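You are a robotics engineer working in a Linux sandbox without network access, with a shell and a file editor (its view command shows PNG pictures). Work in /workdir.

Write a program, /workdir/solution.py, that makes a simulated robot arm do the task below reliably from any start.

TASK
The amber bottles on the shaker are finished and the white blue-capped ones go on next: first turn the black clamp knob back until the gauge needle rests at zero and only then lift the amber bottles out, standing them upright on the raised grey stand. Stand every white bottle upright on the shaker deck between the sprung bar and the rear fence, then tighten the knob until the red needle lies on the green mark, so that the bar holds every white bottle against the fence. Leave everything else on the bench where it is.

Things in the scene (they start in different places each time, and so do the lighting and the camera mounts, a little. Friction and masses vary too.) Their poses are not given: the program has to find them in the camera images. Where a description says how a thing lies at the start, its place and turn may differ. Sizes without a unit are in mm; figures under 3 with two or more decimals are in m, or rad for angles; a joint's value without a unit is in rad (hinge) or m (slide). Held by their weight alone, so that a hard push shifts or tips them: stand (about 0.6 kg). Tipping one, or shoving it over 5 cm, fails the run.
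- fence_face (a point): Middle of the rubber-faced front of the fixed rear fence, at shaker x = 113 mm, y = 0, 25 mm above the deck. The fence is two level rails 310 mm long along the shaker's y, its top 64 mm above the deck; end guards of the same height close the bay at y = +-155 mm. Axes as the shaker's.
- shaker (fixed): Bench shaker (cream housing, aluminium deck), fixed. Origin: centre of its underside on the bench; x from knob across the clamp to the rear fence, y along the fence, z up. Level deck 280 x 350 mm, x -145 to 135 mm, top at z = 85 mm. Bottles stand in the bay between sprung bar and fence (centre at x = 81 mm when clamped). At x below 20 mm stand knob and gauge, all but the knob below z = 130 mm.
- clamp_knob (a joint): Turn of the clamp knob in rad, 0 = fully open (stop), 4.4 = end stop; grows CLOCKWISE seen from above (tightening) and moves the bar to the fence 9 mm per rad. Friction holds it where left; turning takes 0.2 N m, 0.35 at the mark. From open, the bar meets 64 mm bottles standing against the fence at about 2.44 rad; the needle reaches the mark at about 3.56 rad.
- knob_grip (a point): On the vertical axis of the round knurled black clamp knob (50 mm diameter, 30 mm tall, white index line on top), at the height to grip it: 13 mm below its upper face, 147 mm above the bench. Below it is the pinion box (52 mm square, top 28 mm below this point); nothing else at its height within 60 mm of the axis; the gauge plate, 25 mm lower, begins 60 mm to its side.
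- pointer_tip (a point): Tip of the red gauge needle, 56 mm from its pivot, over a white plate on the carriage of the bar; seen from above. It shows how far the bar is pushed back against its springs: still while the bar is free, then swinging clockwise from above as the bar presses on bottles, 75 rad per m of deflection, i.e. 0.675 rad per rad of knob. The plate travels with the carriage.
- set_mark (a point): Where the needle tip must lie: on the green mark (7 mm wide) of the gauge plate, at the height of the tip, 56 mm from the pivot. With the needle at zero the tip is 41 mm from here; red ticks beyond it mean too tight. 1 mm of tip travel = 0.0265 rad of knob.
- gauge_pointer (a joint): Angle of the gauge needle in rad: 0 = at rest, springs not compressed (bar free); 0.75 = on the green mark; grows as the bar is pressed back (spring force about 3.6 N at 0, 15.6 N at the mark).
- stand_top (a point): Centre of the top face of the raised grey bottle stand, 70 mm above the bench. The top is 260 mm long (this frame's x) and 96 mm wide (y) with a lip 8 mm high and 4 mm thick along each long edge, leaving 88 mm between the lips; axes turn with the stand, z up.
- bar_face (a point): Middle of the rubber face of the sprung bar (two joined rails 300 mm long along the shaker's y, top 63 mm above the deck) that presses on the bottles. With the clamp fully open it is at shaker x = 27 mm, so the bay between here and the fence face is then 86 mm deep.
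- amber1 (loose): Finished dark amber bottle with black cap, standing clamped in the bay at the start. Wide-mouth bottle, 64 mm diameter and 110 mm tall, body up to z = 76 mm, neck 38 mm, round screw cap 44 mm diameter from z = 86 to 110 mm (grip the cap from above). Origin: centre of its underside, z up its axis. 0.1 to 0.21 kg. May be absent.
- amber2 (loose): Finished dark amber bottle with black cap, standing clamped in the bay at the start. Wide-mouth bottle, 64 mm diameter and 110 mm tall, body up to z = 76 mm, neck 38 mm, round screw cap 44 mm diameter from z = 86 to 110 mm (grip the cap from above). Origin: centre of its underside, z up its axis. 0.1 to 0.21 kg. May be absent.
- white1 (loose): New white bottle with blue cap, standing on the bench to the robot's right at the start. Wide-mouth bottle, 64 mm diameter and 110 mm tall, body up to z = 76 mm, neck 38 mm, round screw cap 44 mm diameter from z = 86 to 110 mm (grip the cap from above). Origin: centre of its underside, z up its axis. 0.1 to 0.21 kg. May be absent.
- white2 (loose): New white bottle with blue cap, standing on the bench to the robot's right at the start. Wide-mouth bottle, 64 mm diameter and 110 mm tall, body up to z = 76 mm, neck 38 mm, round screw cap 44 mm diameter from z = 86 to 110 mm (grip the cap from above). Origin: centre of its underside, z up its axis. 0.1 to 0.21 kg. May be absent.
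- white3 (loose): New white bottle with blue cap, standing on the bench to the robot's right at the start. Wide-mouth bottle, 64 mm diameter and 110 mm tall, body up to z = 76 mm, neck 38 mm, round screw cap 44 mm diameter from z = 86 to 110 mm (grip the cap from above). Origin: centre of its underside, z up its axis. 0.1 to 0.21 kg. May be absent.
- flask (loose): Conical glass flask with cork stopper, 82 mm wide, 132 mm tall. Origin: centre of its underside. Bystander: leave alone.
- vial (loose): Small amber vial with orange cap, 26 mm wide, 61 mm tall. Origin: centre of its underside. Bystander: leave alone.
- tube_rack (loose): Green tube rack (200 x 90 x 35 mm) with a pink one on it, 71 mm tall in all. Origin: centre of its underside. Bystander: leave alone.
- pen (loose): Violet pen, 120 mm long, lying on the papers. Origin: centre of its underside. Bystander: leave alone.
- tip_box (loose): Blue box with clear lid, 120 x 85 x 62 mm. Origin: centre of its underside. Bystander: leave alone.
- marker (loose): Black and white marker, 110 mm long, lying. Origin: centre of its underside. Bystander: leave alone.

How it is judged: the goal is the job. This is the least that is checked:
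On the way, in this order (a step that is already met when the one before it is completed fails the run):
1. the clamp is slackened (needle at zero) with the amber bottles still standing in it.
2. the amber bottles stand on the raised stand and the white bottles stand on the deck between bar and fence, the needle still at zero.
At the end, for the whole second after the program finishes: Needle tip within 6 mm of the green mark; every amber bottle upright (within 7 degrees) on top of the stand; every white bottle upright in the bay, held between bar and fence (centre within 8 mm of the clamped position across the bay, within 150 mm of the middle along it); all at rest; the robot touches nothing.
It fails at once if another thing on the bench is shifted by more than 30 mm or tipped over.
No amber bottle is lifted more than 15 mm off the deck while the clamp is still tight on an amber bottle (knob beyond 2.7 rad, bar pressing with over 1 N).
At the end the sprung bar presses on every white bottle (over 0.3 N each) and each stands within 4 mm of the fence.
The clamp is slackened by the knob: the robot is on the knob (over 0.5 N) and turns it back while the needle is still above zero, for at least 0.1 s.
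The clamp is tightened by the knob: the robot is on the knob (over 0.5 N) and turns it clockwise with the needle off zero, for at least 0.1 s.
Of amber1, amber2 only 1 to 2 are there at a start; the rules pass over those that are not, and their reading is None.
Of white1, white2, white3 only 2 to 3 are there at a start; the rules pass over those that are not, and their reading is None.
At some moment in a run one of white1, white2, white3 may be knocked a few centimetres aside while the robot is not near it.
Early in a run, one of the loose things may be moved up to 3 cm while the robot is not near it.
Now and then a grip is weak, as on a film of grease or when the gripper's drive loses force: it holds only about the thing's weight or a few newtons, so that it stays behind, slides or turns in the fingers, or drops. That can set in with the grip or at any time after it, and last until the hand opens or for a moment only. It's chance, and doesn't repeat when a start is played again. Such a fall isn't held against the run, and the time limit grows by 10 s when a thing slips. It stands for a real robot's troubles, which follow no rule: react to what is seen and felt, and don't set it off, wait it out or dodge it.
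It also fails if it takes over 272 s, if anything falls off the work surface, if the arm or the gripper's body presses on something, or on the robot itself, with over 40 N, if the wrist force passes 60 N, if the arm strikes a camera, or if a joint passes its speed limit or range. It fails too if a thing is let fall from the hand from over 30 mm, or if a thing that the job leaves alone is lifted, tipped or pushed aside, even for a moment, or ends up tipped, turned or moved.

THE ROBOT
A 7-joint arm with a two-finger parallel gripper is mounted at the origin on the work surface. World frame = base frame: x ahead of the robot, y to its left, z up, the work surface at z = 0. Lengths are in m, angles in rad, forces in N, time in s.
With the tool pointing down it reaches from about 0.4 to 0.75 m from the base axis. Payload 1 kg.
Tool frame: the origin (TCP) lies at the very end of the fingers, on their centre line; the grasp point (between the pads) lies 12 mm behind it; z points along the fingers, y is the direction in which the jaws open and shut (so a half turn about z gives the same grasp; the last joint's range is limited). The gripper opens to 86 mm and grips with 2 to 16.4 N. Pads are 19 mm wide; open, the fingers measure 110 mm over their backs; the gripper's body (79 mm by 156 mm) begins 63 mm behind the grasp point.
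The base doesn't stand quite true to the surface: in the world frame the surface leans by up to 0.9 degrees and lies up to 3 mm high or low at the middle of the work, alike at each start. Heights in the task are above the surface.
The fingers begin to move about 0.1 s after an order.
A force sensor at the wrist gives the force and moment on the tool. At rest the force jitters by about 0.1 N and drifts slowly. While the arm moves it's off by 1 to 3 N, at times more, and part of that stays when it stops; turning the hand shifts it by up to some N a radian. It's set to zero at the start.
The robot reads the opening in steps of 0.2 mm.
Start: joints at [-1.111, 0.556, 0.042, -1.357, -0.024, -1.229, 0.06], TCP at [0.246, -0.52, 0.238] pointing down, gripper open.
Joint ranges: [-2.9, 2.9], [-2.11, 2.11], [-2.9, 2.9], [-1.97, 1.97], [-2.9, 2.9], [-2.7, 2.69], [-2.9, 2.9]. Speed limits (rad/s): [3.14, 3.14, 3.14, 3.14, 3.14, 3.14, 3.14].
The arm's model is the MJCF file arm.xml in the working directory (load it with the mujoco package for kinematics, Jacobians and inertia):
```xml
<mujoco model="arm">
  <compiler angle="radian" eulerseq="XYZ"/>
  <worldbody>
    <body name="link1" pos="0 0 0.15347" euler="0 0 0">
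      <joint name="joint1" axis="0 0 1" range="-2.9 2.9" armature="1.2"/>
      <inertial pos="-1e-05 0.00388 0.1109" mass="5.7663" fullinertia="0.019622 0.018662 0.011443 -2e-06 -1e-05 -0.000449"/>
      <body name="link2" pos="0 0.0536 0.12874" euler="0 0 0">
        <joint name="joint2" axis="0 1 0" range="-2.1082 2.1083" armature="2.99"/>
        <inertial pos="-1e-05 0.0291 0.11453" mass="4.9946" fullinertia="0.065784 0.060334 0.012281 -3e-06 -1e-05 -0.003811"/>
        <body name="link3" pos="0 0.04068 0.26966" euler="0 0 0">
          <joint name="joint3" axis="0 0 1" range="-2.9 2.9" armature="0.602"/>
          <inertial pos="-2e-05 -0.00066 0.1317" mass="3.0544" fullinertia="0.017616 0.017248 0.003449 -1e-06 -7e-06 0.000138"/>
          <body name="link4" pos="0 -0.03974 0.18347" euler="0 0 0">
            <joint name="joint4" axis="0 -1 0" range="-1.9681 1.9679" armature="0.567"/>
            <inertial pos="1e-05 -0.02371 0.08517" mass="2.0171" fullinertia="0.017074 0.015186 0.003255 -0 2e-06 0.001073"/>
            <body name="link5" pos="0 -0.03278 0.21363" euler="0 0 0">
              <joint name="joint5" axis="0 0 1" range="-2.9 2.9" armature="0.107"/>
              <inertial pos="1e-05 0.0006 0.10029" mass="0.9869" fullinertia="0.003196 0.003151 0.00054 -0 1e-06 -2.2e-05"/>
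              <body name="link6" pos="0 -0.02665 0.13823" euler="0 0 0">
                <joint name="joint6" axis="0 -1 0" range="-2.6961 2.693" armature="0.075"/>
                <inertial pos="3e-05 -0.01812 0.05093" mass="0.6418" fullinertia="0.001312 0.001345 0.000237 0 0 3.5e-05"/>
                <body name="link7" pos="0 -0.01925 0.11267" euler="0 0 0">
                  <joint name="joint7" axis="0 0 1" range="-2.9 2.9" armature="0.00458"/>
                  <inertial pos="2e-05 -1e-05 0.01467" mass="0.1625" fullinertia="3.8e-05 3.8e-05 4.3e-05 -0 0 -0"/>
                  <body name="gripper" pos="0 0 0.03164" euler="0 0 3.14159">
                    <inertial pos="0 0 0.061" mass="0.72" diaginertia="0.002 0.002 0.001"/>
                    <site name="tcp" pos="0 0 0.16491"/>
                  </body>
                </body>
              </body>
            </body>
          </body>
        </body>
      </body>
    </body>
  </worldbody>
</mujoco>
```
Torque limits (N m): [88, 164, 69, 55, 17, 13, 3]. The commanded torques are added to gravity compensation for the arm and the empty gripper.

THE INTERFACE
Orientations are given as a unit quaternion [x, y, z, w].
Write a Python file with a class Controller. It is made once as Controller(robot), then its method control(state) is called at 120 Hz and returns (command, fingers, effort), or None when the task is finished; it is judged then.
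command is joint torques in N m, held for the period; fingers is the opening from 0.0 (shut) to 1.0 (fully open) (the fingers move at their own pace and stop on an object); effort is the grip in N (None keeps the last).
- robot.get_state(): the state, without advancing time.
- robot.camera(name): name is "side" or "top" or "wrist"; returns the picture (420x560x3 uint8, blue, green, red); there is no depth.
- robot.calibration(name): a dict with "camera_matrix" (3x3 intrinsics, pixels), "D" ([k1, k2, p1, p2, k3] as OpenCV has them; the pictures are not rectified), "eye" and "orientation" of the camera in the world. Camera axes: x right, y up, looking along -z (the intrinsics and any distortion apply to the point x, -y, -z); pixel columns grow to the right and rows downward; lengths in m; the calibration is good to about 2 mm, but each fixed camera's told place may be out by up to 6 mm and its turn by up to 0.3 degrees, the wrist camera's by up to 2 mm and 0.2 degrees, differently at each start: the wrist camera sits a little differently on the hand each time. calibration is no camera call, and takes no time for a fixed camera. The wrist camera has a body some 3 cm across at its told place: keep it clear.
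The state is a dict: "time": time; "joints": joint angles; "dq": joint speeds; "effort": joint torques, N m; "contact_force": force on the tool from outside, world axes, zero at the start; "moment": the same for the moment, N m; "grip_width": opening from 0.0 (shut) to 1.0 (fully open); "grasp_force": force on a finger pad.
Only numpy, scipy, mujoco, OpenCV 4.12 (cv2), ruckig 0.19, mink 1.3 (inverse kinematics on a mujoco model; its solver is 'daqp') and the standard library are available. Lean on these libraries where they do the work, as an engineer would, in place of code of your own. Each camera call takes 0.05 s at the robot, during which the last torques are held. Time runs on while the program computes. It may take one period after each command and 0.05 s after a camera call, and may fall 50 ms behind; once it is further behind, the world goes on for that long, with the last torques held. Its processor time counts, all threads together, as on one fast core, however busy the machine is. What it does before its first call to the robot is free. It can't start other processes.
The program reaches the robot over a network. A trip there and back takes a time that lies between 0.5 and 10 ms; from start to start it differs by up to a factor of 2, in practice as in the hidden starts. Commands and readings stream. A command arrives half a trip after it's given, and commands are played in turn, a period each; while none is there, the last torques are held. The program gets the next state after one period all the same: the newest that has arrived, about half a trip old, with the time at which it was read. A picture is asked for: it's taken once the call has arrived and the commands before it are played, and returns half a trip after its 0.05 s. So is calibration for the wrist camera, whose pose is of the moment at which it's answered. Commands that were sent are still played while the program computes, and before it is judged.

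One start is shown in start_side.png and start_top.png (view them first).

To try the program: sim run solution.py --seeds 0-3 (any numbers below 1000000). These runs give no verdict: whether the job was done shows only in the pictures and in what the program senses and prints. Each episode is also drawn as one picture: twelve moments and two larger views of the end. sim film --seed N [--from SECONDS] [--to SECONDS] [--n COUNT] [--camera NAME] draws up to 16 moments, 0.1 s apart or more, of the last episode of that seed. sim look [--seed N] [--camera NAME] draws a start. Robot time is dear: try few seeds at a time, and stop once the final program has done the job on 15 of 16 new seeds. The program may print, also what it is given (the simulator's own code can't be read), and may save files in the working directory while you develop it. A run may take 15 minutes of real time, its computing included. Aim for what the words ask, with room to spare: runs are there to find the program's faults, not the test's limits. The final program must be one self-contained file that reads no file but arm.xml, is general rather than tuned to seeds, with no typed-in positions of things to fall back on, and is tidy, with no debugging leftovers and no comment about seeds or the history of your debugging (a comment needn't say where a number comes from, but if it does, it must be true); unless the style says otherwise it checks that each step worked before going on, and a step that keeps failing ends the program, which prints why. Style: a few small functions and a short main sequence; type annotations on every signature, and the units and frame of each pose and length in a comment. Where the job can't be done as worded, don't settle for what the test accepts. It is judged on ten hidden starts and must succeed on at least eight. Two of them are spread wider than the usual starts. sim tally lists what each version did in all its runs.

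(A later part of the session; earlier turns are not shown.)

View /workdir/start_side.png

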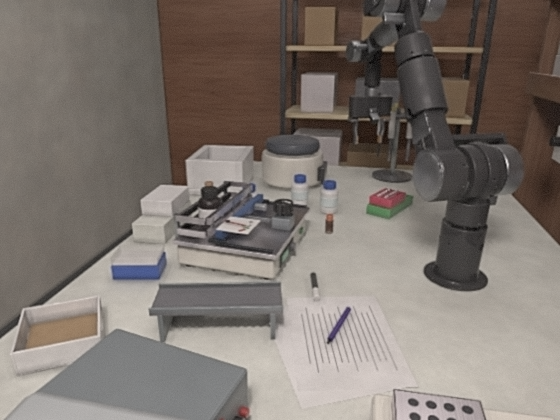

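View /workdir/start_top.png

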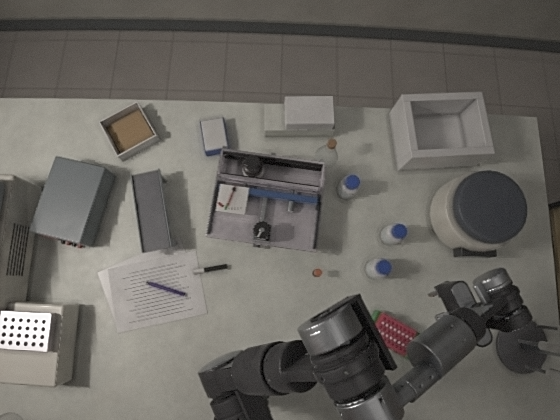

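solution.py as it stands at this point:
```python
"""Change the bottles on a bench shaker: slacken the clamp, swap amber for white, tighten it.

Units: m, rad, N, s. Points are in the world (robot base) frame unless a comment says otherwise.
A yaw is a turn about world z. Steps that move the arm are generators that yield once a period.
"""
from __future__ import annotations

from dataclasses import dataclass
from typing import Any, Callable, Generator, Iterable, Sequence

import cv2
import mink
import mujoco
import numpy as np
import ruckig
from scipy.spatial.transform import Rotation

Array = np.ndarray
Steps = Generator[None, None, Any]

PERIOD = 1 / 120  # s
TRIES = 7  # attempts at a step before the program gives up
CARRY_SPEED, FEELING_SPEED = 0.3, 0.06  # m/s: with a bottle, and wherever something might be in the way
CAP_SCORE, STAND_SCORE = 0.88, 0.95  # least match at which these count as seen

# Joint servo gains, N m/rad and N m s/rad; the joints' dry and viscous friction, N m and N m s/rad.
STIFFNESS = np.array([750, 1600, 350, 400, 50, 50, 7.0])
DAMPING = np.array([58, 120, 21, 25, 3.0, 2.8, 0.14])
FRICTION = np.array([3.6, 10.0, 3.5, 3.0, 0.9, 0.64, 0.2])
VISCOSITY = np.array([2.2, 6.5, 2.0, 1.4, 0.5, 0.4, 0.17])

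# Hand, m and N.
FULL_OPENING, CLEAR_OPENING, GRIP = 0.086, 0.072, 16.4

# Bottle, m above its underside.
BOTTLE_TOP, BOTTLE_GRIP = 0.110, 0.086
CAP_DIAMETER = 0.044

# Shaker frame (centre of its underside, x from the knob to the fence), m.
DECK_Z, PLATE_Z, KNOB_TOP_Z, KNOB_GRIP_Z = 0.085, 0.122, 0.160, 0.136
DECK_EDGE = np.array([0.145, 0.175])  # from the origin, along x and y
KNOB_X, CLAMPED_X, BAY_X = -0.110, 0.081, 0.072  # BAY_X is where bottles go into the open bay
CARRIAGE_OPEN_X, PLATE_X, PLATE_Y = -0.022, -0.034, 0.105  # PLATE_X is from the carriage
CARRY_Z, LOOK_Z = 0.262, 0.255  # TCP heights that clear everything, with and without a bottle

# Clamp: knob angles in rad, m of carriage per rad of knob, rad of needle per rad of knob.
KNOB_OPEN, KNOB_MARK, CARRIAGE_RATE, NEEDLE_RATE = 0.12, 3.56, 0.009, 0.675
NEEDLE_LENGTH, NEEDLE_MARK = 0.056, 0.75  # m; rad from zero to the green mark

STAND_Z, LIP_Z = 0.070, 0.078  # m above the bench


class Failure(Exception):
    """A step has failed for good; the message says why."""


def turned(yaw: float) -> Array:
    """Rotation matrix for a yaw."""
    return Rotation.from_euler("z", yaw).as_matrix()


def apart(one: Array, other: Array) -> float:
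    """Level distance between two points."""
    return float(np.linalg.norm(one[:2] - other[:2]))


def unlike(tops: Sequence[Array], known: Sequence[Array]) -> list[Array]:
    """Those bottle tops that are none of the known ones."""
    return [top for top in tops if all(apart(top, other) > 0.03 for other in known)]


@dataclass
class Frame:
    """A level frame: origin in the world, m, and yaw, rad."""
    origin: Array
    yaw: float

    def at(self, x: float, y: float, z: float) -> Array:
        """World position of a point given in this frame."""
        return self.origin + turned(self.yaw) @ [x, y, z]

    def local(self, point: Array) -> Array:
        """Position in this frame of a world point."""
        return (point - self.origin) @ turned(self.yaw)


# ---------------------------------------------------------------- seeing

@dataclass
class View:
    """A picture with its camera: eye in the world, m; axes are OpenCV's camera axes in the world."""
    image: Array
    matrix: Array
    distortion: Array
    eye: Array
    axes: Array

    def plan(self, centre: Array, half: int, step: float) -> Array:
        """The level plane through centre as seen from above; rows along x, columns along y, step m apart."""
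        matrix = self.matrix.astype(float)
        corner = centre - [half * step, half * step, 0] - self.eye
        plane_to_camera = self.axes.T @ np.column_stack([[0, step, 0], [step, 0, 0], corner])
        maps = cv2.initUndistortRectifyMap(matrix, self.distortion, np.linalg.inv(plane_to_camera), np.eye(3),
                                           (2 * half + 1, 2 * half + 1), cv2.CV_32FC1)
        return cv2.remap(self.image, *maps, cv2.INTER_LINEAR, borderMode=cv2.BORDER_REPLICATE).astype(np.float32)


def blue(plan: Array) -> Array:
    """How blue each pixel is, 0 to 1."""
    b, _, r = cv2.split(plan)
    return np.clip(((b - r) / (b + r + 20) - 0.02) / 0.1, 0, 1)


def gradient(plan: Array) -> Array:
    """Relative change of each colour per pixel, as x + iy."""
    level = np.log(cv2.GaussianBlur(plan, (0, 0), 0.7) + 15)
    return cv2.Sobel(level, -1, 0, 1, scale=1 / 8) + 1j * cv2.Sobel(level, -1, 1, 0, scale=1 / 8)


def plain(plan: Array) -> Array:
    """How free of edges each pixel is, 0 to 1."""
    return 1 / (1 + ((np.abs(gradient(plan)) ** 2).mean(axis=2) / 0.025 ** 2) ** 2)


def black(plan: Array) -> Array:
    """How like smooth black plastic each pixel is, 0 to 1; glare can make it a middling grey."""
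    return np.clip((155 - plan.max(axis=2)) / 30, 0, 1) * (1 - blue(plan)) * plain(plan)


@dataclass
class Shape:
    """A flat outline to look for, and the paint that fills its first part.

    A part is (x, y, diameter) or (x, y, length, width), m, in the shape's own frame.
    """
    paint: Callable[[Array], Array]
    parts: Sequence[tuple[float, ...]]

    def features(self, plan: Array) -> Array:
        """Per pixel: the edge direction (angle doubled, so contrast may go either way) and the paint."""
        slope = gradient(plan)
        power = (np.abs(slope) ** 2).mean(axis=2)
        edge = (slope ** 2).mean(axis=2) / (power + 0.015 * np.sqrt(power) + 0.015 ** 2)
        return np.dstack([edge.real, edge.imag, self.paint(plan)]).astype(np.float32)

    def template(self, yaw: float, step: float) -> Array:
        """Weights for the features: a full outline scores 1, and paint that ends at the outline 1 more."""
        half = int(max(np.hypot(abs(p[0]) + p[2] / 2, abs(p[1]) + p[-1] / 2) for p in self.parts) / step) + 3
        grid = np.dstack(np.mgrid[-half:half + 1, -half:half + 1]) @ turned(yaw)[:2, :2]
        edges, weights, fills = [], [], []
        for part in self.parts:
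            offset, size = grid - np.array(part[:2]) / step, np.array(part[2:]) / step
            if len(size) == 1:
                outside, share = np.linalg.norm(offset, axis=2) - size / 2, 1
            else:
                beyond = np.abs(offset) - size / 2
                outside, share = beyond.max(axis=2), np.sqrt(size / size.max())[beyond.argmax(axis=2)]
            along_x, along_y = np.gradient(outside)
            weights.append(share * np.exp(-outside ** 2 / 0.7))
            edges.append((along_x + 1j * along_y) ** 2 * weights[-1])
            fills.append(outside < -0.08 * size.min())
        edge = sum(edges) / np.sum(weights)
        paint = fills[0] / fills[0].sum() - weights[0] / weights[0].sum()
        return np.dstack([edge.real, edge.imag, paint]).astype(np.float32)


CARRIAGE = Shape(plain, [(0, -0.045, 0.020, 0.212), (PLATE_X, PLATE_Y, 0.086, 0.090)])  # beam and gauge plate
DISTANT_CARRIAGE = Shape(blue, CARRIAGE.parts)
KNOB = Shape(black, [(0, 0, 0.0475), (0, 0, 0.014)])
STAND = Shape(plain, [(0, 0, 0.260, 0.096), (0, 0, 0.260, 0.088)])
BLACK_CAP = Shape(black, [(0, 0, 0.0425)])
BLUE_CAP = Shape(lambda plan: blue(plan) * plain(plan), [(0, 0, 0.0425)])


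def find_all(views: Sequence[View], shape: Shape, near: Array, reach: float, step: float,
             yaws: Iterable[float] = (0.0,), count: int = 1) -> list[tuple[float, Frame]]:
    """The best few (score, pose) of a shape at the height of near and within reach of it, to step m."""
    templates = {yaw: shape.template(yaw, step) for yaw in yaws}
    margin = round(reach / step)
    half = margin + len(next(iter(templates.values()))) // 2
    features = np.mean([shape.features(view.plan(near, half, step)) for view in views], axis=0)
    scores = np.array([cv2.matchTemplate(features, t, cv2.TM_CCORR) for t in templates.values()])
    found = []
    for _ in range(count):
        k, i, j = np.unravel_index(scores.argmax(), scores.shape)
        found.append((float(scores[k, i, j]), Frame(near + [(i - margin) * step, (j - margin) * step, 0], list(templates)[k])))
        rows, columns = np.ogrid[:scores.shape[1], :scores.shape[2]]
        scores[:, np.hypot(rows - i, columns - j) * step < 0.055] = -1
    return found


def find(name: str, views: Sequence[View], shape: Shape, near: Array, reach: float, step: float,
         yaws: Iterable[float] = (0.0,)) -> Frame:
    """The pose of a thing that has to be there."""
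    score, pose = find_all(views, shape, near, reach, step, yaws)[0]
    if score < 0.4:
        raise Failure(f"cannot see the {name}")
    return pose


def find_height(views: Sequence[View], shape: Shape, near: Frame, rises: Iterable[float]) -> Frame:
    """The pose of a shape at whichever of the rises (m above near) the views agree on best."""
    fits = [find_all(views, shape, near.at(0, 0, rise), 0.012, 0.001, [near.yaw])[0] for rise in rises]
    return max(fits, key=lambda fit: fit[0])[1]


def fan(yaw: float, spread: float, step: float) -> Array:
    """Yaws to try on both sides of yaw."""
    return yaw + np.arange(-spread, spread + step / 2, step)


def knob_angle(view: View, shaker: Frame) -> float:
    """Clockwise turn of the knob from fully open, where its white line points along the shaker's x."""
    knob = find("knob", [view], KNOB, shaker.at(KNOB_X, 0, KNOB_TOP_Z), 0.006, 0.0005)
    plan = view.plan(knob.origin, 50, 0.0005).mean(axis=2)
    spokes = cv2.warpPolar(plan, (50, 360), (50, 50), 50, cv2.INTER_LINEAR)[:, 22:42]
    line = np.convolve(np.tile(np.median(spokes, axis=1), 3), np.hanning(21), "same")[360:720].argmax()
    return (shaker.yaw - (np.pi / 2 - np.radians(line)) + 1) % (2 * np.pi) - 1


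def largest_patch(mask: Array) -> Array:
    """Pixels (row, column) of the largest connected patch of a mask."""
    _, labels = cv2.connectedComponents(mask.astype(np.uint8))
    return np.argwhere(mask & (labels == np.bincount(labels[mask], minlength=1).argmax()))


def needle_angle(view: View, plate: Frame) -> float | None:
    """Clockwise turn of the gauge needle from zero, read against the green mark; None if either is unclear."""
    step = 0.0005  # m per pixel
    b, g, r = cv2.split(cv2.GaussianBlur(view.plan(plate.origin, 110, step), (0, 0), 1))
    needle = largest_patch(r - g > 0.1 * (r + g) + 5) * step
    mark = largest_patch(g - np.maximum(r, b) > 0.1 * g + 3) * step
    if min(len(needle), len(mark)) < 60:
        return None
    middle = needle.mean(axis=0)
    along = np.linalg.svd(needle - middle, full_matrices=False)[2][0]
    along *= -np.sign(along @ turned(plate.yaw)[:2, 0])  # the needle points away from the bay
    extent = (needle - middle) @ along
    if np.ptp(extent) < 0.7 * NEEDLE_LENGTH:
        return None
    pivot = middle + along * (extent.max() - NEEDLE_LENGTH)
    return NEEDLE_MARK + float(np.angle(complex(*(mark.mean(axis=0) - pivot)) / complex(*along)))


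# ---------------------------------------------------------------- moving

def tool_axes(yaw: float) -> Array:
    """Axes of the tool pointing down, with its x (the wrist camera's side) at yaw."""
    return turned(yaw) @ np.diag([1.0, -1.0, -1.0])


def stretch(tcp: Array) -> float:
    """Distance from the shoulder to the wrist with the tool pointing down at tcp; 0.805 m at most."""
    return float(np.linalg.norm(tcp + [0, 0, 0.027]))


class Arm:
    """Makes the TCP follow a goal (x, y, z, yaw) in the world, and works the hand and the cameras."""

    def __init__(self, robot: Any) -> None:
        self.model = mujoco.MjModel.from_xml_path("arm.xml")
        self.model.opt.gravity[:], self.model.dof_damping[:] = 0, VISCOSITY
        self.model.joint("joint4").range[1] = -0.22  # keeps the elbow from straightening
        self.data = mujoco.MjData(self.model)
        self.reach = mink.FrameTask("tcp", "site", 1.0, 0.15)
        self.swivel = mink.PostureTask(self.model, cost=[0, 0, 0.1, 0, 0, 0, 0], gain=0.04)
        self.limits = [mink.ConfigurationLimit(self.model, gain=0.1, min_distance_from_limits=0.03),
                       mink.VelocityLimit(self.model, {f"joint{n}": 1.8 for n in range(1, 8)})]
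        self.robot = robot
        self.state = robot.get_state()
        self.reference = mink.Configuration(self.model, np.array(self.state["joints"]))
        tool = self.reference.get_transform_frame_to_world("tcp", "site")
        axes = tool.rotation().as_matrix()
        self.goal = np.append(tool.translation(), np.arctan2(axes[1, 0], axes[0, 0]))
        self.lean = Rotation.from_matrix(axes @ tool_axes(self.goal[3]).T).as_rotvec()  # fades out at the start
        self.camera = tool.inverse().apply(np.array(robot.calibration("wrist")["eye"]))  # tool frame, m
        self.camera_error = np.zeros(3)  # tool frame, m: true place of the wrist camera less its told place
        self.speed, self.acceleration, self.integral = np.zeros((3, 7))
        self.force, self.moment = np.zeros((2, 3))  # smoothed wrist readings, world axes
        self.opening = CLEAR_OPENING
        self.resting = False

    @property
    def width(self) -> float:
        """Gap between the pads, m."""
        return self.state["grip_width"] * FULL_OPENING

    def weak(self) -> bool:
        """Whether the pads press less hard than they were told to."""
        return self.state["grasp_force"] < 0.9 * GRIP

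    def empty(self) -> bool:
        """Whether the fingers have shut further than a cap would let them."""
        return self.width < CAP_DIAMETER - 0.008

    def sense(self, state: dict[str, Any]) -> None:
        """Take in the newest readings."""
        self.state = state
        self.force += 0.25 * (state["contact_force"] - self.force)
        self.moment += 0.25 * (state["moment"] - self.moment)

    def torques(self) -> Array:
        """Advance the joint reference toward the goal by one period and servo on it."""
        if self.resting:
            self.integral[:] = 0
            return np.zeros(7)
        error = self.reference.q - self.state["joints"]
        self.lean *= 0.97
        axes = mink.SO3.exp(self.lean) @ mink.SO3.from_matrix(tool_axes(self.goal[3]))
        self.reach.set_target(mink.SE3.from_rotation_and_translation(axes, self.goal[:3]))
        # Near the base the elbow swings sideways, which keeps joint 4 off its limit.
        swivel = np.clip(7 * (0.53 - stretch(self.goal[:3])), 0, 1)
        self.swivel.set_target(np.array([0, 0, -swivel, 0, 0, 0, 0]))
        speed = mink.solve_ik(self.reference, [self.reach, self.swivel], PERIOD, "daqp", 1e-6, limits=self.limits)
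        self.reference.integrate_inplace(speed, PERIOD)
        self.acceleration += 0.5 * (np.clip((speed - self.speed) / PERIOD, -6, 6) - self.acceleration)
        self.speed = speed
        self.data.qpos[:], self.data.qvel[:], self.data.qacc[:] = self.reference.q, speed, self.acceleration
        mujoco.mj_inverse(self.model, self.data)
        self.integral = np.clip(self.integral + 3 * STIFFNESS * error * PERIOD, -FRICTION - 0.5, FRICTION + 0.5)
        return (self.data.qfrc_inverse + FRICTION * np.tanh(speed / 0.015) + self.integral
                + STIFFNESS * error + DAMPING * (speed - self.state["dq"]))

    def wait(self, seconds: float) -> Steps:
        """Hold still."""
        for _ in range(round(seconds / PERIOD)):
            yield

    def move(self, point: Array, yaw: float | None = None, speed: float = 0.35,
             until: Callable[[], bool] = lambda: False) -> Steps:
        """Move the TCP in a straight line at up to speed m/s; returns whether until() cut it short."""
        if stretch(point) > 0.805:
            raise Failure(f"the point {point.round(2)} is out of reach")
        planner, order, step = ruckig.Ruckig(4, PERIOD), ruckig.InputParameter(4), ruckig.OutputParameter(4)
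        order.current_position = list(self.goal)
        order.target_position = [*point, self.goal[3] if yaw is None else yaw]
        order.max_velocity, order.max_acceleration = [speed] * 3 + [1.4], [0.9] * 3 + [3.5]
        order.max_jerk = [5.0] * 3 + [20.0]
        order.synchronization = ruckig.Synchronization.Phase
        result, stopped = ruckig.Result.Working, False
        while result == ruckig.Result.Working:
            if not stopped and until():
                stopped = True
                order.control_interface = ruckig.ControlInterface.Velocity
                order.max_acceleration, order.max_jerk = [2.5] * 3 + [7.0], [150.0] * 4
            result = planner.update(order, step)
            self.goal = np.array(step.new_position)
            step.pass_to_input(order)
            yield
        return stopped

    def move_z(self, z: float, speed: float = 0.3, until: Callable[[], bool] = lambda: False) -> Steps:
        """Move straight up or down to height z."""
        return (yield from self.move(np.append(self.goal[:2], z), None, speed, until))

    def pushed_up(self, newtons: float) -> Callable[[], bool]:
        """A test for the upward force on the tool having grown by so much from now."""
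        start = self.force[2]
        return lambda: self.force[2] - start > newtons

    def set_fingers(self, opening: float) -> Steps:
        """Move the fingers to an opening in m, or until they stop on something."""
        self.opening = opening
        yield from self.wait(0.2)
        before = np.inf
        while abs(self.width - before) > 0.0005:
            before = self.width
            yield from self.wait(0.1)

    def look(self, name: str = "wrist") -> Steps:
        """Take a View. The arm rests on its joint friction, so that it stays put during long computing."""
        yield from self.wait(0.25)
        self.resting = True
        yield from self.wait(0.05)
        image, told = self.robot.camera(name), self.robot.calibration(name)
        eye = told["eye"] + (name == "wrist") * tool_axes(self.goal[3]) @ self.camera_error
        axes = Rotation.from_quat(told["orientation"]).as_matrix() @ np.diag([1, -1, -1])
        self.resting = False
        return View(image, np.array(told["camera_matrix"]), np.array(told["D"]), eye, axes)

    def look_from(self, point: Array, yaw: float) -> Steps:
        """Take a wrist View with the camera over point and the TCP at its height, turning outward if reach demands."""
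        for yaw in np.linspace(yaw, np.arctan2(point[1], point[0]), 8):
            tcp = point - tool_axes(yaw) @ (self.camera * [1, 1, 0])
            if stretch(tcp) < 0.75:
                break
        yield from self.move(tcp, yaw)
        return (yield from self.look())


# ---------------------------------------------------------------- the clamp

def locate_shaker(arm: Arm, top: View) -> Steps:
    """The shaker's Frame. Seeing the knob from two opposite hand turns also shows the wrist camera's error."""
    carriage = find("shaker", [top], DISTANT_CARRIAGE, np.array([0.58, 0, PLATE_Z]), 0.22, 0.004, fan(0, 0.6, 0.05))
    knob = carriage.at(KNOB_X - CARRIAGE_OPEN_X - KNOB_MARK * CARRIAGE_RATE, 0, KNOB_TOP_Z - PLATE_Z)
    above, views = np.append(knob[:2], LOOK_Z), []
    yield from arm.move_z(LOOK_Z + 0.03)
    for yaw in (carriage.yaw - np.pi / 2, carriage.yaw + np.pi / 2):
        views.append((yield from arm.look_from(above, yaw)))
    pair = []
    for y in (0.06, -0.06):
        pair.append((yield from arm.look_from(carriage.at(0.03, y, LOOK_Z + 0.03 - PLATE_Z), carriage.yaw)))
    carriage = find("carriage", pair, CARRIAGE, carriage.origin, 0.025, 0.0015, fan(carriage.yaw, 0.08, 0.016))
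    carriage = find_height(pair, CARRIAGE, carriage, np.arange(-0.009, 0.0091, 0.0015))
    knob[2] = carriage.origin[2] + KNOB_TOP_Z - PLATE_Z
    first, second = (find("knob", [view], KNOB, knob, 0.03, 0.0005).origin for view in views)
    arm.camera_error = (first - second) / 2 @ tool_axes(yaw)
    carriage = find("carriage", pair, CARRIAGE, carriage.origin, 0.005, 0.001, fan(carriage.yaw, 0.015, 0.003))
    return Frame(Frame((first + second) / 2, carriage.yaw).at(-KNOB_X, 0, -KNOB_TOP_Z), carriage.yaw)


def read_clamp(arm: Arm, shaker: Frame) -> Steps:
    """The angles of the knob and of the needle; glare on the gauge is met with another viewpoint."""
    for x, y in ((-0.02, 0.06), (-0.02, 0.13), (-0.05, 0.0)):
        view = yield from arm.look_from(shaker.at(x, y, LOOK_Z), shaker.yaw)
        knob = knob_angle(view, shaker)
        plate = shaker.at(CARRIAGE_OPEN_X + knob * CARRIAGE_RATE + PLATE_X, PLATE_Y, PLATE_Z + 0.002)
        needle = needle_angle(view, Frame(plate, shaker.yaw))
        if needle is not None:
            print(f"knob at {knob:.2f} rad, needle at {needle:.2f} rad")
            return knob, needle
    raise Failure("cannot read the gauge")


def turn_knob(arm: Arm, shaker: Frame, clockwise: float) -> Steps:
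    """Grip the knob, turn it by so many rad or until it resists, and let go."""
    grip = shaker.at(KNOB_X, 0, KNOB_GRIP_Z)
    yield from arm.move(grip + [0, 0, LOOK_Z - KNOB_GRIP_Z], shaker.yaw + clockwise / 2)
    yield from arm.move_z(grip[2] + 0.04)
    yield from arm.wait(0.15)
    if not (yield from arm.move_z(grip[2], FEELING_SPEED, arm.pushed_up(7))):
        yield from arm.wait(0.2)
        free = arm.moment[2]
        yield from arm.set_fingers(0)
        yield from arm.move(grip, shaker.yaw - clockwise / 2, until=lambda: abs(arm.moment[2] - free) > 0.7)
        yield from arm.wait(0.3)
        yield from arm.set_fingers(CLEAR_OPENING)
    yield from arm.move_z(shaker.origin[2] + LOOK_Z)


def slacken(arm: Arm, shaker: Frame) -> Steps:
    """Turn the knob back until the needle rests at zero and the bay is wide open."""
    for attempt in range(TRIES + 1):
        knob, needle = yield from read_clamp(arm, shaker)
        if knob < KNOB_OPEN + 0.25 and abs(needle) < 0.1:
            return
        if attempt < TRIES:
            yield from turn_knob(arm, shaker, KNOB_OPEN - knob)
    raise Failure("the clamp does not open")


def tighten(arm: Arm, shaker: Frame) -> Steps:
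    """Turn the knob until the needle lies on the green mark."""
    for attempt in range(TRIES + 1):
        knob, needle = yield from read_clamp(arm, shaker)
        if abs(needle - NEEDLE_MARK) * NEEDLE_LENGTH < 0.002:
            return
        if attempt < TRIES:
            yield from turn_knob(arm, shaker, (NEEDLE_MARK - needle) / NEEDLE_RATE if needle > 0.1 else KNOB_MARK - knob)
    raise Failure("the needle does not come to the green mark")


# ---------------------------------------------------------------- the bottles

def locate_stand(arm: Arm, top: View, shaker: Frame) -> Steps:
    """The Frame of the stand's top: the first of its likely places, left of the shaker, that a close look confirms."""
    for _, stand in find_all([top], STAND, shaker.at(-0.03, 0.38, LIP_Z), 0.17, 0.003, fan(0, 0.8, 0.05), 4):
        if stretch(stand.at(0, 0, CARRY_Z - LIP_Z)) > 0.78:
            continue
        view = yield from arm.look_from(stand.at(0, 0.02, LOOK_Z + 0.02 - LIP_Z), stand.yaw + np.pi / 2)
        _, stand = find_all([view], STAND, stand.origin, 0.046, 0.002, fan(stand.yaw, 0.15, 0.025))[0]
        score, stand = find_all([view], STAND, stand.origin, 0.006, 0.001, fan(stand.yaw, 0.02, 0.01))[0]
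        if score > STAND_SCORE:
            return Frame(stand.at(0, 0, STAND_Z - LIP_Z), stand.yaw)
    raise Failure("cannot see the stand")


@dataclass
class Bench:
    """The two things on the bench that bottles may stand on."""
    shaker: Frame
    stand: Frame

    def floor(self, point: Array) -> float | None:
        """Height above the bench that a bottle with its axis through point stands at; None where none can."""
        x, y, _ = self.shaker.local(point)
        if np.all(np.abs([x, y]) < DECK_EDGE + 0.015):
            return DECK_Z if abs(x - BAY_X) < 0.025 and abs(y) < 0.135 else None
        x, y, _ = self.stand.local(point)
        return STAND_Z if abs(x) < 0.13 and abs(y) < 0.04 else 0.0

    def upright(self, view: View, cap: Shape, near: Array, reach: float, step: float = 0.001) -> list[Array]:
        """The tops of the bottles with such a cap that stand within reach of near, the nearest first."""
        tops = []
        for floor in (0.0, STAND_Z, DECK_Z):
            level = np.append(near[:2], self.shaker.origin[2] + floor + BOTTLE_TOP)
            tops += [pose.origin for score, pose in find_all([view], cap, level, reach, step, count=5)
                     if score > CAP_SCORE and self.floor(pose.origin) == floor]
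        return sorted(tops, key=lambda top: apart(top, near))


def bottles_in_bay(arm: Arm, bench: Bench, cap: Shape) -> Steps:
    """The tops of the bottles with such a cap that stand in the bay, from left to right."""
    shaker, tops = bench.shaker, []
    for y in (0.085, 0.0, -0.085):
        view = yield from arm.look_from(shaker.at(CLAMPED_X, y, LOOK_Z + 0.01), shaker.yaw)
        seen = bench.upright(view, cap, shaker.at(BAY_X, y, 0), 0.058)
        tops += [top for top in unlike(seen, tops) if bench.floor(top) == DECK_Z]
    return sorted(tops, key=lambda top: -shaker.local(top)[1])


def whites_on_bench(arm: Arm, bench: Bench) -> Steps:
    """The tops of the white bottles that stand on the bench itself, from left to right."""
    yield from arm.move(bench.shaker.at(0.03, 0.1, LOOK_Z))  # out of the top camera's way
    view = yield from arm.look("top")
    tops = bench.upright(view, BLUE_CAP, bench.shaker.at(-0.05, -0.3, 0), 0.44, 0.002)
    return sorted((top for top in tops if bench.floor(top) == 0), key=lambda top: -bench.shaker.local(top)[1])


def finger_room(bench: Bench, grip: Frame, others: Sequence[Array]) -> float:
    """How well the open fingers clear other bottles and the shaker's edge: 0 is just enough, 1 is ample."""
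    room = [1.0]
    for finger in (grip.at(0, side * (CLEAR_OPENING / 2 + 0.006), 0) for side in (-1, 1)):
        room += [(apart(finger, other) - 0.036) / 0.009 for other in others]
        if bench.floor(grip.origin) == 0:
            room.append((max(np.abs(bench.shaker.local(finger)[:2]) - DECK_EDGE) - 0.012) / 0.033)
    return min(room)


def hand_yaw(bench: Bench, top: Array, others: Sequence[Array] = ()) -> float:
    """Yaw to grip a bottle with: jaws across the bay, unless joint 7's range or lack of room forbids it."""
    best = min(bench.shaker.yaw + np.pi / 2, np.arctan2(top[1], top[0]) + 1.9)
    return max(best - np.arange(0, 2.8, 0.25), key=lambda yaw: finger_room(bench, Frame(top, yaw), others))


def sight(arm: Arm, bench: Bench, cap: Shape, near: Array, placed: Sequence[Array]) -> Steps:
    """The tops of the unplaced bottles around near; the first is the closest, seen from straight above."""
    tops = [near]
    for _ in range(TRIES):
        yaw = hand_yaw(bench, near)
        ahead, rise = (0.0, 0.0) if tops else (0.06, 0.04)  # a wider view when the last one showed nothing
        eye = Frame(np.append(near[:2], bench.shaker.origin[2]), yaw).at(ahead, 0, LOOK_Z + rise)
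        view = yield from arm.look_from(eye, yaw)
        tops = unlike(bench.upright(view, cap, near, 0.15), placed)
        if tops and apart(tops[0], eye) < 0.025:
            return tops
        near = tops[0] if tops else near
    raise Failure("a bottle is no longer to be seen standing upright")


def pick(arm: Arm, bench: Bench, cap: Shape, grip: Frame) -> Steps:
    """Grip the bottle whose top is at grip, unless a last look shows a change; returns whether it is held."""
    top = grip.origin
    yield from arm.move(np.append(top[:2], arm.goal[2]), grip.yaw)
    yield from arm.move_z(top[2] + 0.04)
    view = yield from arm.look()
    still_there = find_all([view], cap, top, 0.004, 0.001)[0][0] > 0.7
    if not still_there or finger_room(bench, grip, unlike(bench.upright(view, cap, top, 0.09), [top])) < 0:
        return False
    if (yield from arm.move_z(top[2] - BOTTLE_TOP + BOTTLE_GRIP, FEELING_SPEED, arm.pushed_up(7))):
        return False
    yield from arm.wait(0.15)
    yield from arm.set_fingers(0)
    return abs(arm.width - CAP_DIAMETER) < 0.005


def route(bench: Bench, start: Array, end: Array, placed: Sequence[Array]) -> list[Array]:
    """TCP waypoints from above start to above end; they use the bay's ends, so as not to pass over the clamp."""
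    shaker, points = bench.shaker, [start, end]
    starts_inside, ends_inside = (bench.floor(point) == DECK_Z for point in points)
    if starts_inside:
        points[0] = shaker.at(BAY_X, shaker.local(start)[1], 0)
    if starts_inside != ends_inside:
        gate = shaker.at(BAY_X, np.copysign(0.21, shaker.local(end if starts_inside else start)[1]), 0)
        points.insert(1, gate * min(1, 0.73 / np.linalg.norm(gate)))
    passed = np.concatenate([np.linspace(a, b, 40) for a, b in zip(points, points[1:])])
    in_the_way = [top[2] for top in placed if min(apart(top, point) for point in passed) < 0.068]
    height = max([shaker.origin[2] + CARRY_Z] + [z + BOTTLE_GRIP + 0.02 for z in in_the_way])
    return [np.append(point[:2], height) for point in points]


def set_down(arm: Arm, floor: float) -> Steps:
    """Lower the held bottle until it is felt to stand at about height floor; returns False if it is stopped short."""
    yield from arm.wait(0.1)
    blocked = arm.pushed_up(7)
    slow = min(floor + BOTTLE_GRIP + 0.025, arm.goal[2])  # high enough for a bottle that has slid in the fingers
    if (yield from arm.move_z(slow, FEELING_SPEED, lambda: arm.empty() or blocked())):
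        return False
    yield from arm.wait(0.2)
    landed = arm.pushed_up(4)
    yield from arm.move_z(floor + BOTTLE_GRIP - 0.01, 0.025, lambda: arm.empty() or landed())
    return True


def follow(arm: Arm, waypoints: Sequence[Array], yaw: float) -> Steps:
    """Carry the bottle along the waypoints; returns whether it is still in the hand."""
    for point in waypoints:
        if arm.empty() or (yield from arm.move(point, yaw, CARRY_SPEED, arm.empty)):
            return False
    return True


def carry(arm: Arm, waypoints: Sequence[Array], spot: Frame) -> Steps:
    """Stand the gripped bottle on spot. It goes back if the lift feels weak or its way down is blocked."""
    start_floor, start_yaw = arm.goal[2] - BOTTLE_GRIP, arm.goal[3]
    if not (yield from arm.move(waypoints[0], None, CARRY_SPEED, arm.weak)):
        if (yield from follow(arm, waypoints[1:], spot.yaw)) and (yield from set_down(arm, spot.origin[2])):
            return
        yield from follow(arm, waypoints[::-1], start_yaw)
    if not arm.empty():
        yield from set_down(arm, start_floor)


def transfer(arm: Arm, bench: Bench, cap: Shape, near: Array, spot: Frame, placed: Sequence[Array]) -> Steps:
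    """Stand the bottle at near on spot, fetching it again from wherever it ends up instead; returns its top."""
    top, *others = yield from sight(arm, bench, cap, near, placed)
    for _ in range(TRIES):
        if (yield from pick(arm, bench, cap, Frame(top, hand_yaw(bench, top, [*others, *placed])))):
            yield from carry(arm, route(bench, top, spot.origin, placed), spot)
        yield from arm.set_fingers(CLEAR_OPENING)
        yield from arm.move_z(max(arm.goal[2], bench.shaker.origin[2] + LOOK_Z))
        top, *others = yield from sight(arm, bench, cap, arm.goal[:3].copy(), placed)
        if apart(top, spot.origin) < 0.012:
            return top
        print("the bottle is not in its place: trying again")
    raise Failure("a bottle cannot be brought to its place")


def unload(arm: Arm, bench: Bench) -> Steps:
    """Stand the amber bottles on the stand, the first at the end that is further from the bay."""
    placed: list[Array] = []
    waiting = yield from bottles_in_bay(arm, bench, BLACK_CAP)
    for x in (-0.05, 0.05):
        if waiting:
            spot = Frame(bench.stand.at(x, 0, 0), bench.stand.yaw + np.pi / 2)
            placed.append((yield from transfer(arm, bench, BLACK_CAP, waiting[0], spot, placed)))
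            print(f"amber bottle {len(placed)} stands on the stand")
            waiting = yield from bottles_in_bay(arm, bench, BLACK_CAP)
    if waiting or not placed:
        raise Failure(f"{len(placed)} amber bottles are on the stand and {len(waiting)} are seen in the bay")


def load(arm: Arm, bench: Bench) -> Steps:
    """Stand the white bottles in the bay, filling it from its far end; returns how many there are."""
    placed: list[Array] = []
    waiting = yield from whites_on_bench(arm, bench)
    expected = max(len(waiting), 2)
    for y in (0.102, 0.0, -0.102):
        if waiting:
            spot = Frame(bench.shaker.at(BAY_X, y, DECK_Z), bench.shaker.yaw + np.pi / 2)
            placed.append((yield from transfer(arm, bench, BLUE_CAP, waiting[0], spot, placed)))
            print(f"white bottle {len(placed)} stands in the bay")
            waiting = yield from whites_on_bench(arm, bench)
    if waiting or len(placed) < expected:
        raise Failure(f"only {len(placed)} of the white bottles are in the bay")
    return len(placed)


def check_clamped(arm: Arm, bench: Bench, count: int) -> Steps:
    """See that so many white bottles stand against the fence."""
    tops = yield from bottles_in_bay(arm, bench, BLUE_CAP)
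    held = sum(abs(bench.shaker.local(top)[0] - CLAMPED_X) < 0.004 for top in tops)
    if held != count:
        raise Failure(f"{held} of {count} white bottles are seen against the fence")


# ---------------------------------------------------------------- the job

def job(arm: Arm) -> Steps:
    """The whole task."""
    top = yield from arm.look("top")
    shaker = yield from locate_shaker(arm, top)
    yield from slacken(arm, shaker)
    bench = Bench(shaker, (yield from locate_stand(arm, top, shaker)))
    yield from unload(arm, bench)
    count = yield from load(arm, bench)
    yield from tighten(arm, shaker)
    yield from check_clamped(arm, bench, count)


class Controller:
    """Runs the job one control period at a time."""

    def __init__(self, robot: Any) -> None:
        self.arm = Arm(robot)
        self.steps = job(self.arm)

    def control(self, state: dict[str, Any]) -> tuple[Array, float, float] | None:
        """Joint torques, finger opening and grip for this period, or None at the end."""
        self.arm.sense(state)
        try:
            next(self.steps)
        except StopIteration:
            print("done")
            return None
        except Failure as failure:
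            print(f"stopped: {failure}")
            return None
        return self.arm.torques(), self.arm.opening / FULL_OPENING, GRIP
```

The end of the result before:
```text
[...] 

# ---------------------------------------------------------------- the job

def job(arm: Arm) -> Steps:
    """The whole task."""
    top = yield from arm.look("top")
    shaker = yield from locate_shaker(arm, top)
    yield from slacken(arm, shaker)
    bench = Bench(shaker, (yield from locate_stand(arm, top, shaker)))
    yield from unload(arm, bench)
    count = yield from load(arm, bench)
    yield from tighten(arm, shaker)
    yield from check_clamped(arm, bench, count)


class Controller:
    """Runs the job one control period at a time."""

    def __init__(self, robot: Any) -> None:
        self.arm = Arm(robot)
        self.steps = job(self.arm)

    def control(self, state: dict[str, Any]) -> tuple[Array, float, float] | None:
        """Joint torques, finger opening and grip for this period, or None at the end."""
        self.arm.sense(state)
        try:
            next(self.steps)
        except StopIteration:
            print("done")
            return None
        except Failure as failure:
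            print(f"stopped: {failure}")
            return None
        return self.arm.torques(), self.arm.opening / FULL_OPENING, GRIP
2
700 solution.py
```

```bash
cd /workdir; python - <<'E'
s=open('solution.py').read()
def rep(a,b):
    global s
    assert s.count(a)==1,a
    s=s.replace(a,b)
rep("""A yaw is a turn about world z. Steps that move the arm are generators that yield once a period.
""","""The arguments of frame.at(x, y, z) are in that frame. A yaw is a turn about world z, and a bottle's
"top" is the centre of its cap's upper face. Steps are generators that yield once a control period.
""")
rep("""        found.append((float(scores[k, i, j]), Frame(near + [(i - margin) * step, (j - margin) * step, 0], list(templates)[k])))
""","""        pose = Frame(near + step * np.array([i - margin, j - margin, 0]), list(templates)[k])
        found.append((float(scores[k, i, j]), pose))
""")
rep("""        scores[:, np.hypot(rows - i, columns - j) * step < 0.055] = -1
""","""        scores[:, np.hypot(rows - i, columns - j) * step < 0.055] = -1  # two things are never closer than this
""")
rep("""            yield from turn_knob(arm, shaker, (NEEDLE_MARK - needle) / NEEDLE_RATE if needle > 0.1 else KNOB_MARK - knob)
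""","""            to_go = (NEEDLE_MARK - needle) / NEEDLE_RATE if needle > 0.1 else KNOB_MARK - knob
            yield from turn_knob(arm, shaker, to_go)
""")
rep("        matrix = self.matrix.astype(float)\n","")
rep("cv2.initUndistortRectifyMap(matrix,","cv2.initUndistortRectifyMap(self.matrix,")
rep('np.array(told["camera_matrix"]), np.array(told["D"])','np.array(told["camera_matrix"], float), np.array(told["D"], float)')
rep("KNOB = Shape(black, [(0, 0, 0.0475), (0, 0, 0.014)])","KNOB = Shape(black, [(0, 0, 0.0475), (0, 0, 0.014)])  # face inside the knurls, and hub")
rep("(0, 0, 0.260, 0.088)])\n","(0, 0, 0.260, 0.088)])  # outside and inside of the lips\n")
rep("BLACK_CAP = Shape(black, [(0, 0, 0.0425)])","BLACK_CAP = Shape(black, [(0, 0, 0.0425)])  # face inside the ribs")
rep("plain(plan), [(0, 0, 0.0425)])","plain(plan), BLACK_CAP.parts)")
rep("""    carriage = find("shaker", [top], DISTANT_CARRIAGE, np.array([0.58, 0, PLATE_Z]), 0.22,""","""    ahead = np.array([0.58, 0, PLATE_Z])  # middle of the arm's reach, around which the search is made
    carriage = find("shaker", [top], DISTANT_CARRIAGE, ahead, 0.22,""")
rep("""    for x, y in ((-0.02, 0.06), (-0.02, 0.13), (-0.05, 0.0)):
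""","""    for x, y in ((-0.02, 0.06), (-0.02, 0.13), (-0.05, 0.0)):  # camera places, shaker frame
""")
rep("    for y in (0.085, 0.0, -0.085):\n","    for y in (0.085, 0.0, -0.085):  # camera places, shaker frame\n")
rep("    for x in (-0.05, 0.05):\n","    for x in (-0.05, 0.05):  # places in the stand's frame\n")
rep("    for y in (0.102, 0.0, -0.102):\n","    for y in (0.102, 0.0, -0.102):  # places in the shaker's frame\n")
rep("gate * min(1, 0.73 / np.linalg.norm(gate)))","gate * min(1, 0.73 / np.linalg.norm(gate)))  # drawn in to where the arm reaches")
rep("""unlike(bench.upright(view, cap, top, 0.09), [top])) < 0:
        return False
    if (yield from arm.move_z(top[2] - BOTTLE_TOP + BOTTLE_GRIP, FEELING_SPEED, arm.pushed_up(7))):
        return False
""","""unlike(bench.upright(view, cap, top, 0.09), [top])) < 0:
        print("the bottle or a neighbour has moved")
        return False
    if (yield from arm.move_z(top[2] - BOTTLE_TOP + BOTTLE_GRIP, FEELING_SPEED, arm.pushed_up(7))):
        print("the fingers have met something on their way down")
        return False
""")
a=s.index("    if not (yield from arm.move(waypoints[0]"); b=s.index("def transfer")
s=s[:a]+'''    if (yield from arm.move(waypoints[0], None, CARRY_SPEED, arm.weak)):
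        print("the grip has weakened during the lift")
    elif (yield from follow(arm, waypoints[1:], spot.yaw)) and (yield from set_down(arm, spot.origin[2])):
        return
    else:
        print("the bottle has slipped out on the way" if arm.empty() else "the bottle's way down is blocked")
        yield from follow(arm, waypoints[::-1], start_yaw)
    if not arm.empty():
        yield from set_down(arm, start_floor)


'''+s[b:]
open('solution.py','w').write(s)
E
awk 'length>120' solution.py; sed -n 318,410p solution.py; md5sum solution.py; sim run solution.py --seeds 200-207 > dev/f1.txt; grep -v printed dev/f1.txt
```

```text
        self.speed = speed
        self.data.qpos[:], self.data.qvel[:], self.data.qacc[:] = self.reference.q, speed, self.acceleration
        mujoco.mj_inverse(self.model, self.data)
        self.integral = np.clip(self.integral + 3 * STIFFNESS * error * PERIOD, -FRICTION - 0.5, FRICTION + 0.5)
        return (self.data.qfrc_inverse + FRICTION * np.tanh(speed / 0.015) + self.integral
                + STIFFNESS * error + DAMPING * (speed - self.state["dq"]))

    def wait(self, seconds: float) -> Steps:
        """Hold still."""
        for _ in range(round(seconds / PERIOD)):
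            yield

    def move(self, point: Array, yaw: float | None = None, speed: float = 0.35,
             until: Callable[[], bool] = lambda: False) -> Steps:
        """Move the TCP in a straight line at up to speed m/s; returns whether until() cut it short."""
        if stretch(point) > 0.805:
            raise Failure(f"the point {point.round(2)} is out of reach")
        planner, order, step = ruckig.Ruckig(4, PERIOD), ruckig.InputParameter(4), ruckig.OutputParameter(4)
        order.current_position = list(self.goal)
        order.target_position = [*point, self.goal[3] if yaw is None else yaw]
        order.max_velocity, order.max_acceleration = [speed] * 3 + [1.4], [0.9] * 3 + [3.5]
        order.max_jerk = [5.0] * 3 + [20.0]
        order.synchronization = ruckig.Synchronization.Phase
        result, stopped = ruckig.Result.Working, False
        while result == ruckig.Result.Working:
            if not stopped and until():
                stopped = True
                order.control_interface = ruckig.ControlInterface.Velocity
                order.max_acceleration, order.max_jerk = [2.5] * 3 + [7.0], [150.0] * 4
            result = planner.update(order, step)
            self.goal = np.array(step.new_position)
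            step.pass_to_input(order)
            yield
        return stopped

    def move_z(self, z: float, speed: float = 0.3, until: Callable[[], bool] = lambda: False) -> Steps:
        """Move straight up or down to height z."""
        return (yield from self.move(np.append(self.goal[:2], z), None, speed, until))

    def pushed_up(self, newtons: float) -> Callable[[], bool]:
        """A test for the upward force on the tool having grown by so much from now."""
        start = self.force[2]
        return lambda: self.force[2] - start > newtons

    def set_fingers(self, opening: float) -> Steps:
        """Move the fingers to an opening in m, or until they stop on something."""
        self.opening = opening
        yield from self.wait(0.2)
        before = np.inf
        while abs(self.width - before) > 0.0005:
            before = self.width
            yield from self.wait(0.1)

    def look(self, name: str = "wrist") -> Steps:
        """Take a View. The arm rests on its joint friction, so that it stays put during long computing."""
        yield from self.wait(0.25)
        self.resting = True
        yield from self.wait(0.05)
        image, told = self.robot.camera(name), self.robot.calibration(name)
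        eye = told["eye"] + (name == "wrist") * tool_axes(self.goal[3]) @ self.camera_error
        axes = Rotation.from_quat(told["orientation"]).as_matrix() @ np.diag([1, -1, -1])
        self.resting = False
        return View(image, np.array(told["camera_matrix"], float), np.array(told["D"], float), eye, axes)

    def look_from(self, point: Array, yaw: float) -> Steps:
        """Take a wrist View with the camera over point and the TCP at its height, turning outward if reach demands."""
        for yaw in np.linspace(yaw, np.arctan2(point[1], point[0]), 8):
            tcp = point - tool_axes(yaw) @ (self.camera * [1, 1, 0])
            if stretch(tcp) < 0.75:
                break
        yield from self.move(tcp, yaw)
        return (yield from self.look())


# ---------------------------------------------------------------- the clamp

def locate_shaker(arm: Arm, top: View) -> Steps:
    """The shaker's Frame. Seeing the knob from two opposite hand turns also shows the wrist camera's error."""
    ahead = np.array([0.58, 0, PLATE_Z])  # middle of the arm's reach, around which the search is made
    carriage = find("shaker", [top], DISTANT_CARRIAGE, ahead, 0.22, 0.004, fan(0, 0.6, 0.05))
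    knob = carriage.at(KNOB_X - CARRIAGE_OPEN_X - KNOB_MARK * CARRIAGE_RATE, 0, KNOB_TOP_Z - PLATE_Z)
    above, views = np.append(knob[:2], LOOK_Z), []
    yield from arm.move_z(LOOK_Z + 0.03)
    for yaw in (carriage.yaw - np.pi / 2, carriage.yaw + np.pi / 2):
        views.append((yield from arm.look_from(above, yaw)))
    pair = []
    for y in (0.06, -0.06):
        pair.append((yield from arm.look_from(carriage.at(0.03, y, LOOK_Z + 0.03 - PLATE_Z), carriage.yaw)))
    carriage = find("carriage", pair, CARRIAGE, carriage.origin, 0.025, 0.0015, fan(carriage.yaw, 0.08, 0.016))
    carriage = find_height(pair, CARRIAGE, carriage, np.arange(-0.009, 0.0091, 0.0015))
    knob[2] = carriage.origin[2] + KNOB_TOP_Z - PLATE_Z
    first, second = (find("knob", [view], KNOB, knob, 0.03, 0.0005).origin for view in views)
    arm.camera_error = (first - second) / 2 @ tool_axes(yaw)
f26c4c6fb991ae94ca4bb5ca7972aee1  solution.py
seed 200: ran (107.49 s, 5.7 s of it while the program computed)
  peaks (forces smoothed over 0.04 s; joint_speed as a share of its limit): {'wrist_N': 5.58, 'joint_speed': 0.56}
    knob at 3.54 rad, needle at 0.75 rad
    knob at 0.19 rad, needle at -0.01 rad
    amber bottle 1 stands on the stand
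    white bottle 1 stands in the bay
    white bottle 2 stands in the bay
    knob at 0.19 rad, needle at -0.01 rad
    knob at 3.52 rad, needle at 0.72 rad
    done
seed 201: ran (127.39 s, 6.8 s of it while the program computed)
  peaks (forces smoothed over 0.04 s; joint_speed as a share of its limit): {'wrist_N': 5.26, 'joint_speed': 0.58}
    knob at 3.59 rad, needle at 0.78 rad
    knob at 0.12 rad, needle at -0.01 rad
    amber bottle 1 stands on the stand
    amber bottle 2 stands on the stand
    white bottle 1 stands in the bay
    white bottle 2 stands in the bay
    knob at 0.14 rad, needle at -0.01 rad
    knob at 3.51 rad, needle at 0.72 rad
    done
seed 202: ran (116.2 s, 5.85 s of it while the program computed)
  peaks (forces smoothed over 0.04 s; joint_speed as a share of its limit): {'wrist_N': 5.94, 'joint_speed': 0.53}
    knob at 3.42 rad, needle at 0.62 rad
    knob at 0.15 rad, needle at -0.02 rad
    amber bottle 1 stands on the stand
    the grip has weakened during the lift
    the bottle is not in its place: trying again
    white bottle 1 stands in the bay
    white bottle 2 stands in the bay
    knob at 0.12 rad, needle at -0.02 rad
    knob at 3.56 rad, needle at 0.73 rad
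    done
seed 203: ran (145.42 s, 6.76 s of it while the program computed)
  peaks (forces smoothed over 0.04 s; joint_speed as a share of its limit): {'wrist_N': 5.82, 'joint_speed': 0.54}
    knob at 3.58 rad, needle at 0.75 rad
    knob at 0.09 rad, needle at -0.00 rad
    amber bottle 1 stands on the stand
    amber bottle 2 stands on the stand
    white bottle 1 stands in the bay
    white bottle 2 stands in the bay
    white bottle 3 stands in the bay
    knob at 0.07 rad, needle at -0.00 rad
    knob at 3.60 rad, needle at 0.76 rad
    done
seed 204: ran (131.42 s, 5.55 s of it while the program computed)
  peaks (forces smoothed over 0.04 s; joint_speed as a share of its limit): {'wrist_N': 5.54, 'joint_speed': 0.52}
    knob at 3.63 rad, needle at 0.80 rad
    knob at 0.15 rad, needle at -0.01 rad
    amber bottle 1 stands on the stand
    amber bottle 2 stands on the stand
    white bottle 1 stands in the bay
    white bottle 2 stands in the bay
    knob at 0.15 rad, needle at -0.01 rad
    knob at 3.51 rad, needle at 0.70 rad
    knob at 3.54 rad, needle at 0.74 rad
    done
seed 205: ran (129.5 s, 5.99 s of it while the program computed)
  peaks (forces smoothed over 0.04 s; joint_speed as a share of its limit): {'wrist_N': 5.41, 'joint_speed': 0.59}
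    knob at 3.38 rad, needle at 0.66 rad
    knob at 0.28 rad, needle at -0.01 rad
    amber bottle 1 stands on the stand
    white bottle 1 stands in the bay
    white bottle 2 stands in the bay
    white bottle 3 stands in the bay
    knob at 0.28 rad, needle at -0.01 rad
    knob at 3.40 rad, needle at 0.67 rad
    knob at 3.47 rad, needle at 0.74 rad
    done
seed 206: ran (122.44 s, 5.51 s of it while the program computed)
  peaks (forces smoothed over 0.04 s; joint_speed as a share of its limit): {'wrist_N': 5.21, 'joint_speed': 0.52}
    knob at 3.32 rad, needle at 0.60 rad
    knob at 0.21 rad, needle at 0.01 rad
    amber bottle 1 stands on the stand
    white bottle 1 stands in the bay
    white bottle 2 stands in the bay
    white bottle 3 stands in the bay
    knob at 0.17 rad, needle at 0.01 rad
    knob at 3.51 rad, needle at 0.74 rad
    done
seed 207: ran (128.22 s, 5.14 s of it while the program computed)
  peaks (forces smoothed over 0.04 s; joint_speed as a share of its limit): {'wrist_N': 5.4, 'joint_speed': 0.53}
    knob at 3.49 rad, needle at 0.72 rad
    knob at 0.23 rad, needle at -0.01 rad
    amber bottle 1 stands on the stand
    white bottle 1 stands in the bay
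    white bottle 2 stands in the bay
    white bottle 3 stands in the bay
    knob at 0.23 rad, needle at -0.01 rad
    knob at 3.44 rad, needle at 0.70 rad
    knob at 3.47 rad, needle at 0.74 rad
    done
seed 200 drawn, picture: /workdir/pics/film_52_200.png
seed 201 drawn, picture: /workdir/pics/film_52_201.png
seed 202 drawn, picture: /workdir/pics/film_52_202.png
seed 203 drawn, picture: /workdir/pics/film_52_203.png
seed 204 drawn, picture: /workdir/pics/film_52_204.png
seed 205 drawn, picture: /workdir/pics/film_52_205.png
seed 206 drawn, picture: /workdir/pics/film_52_206.png
seed 207 drawn, picture: /workdir/pics/film_52_207.png
8 run
```

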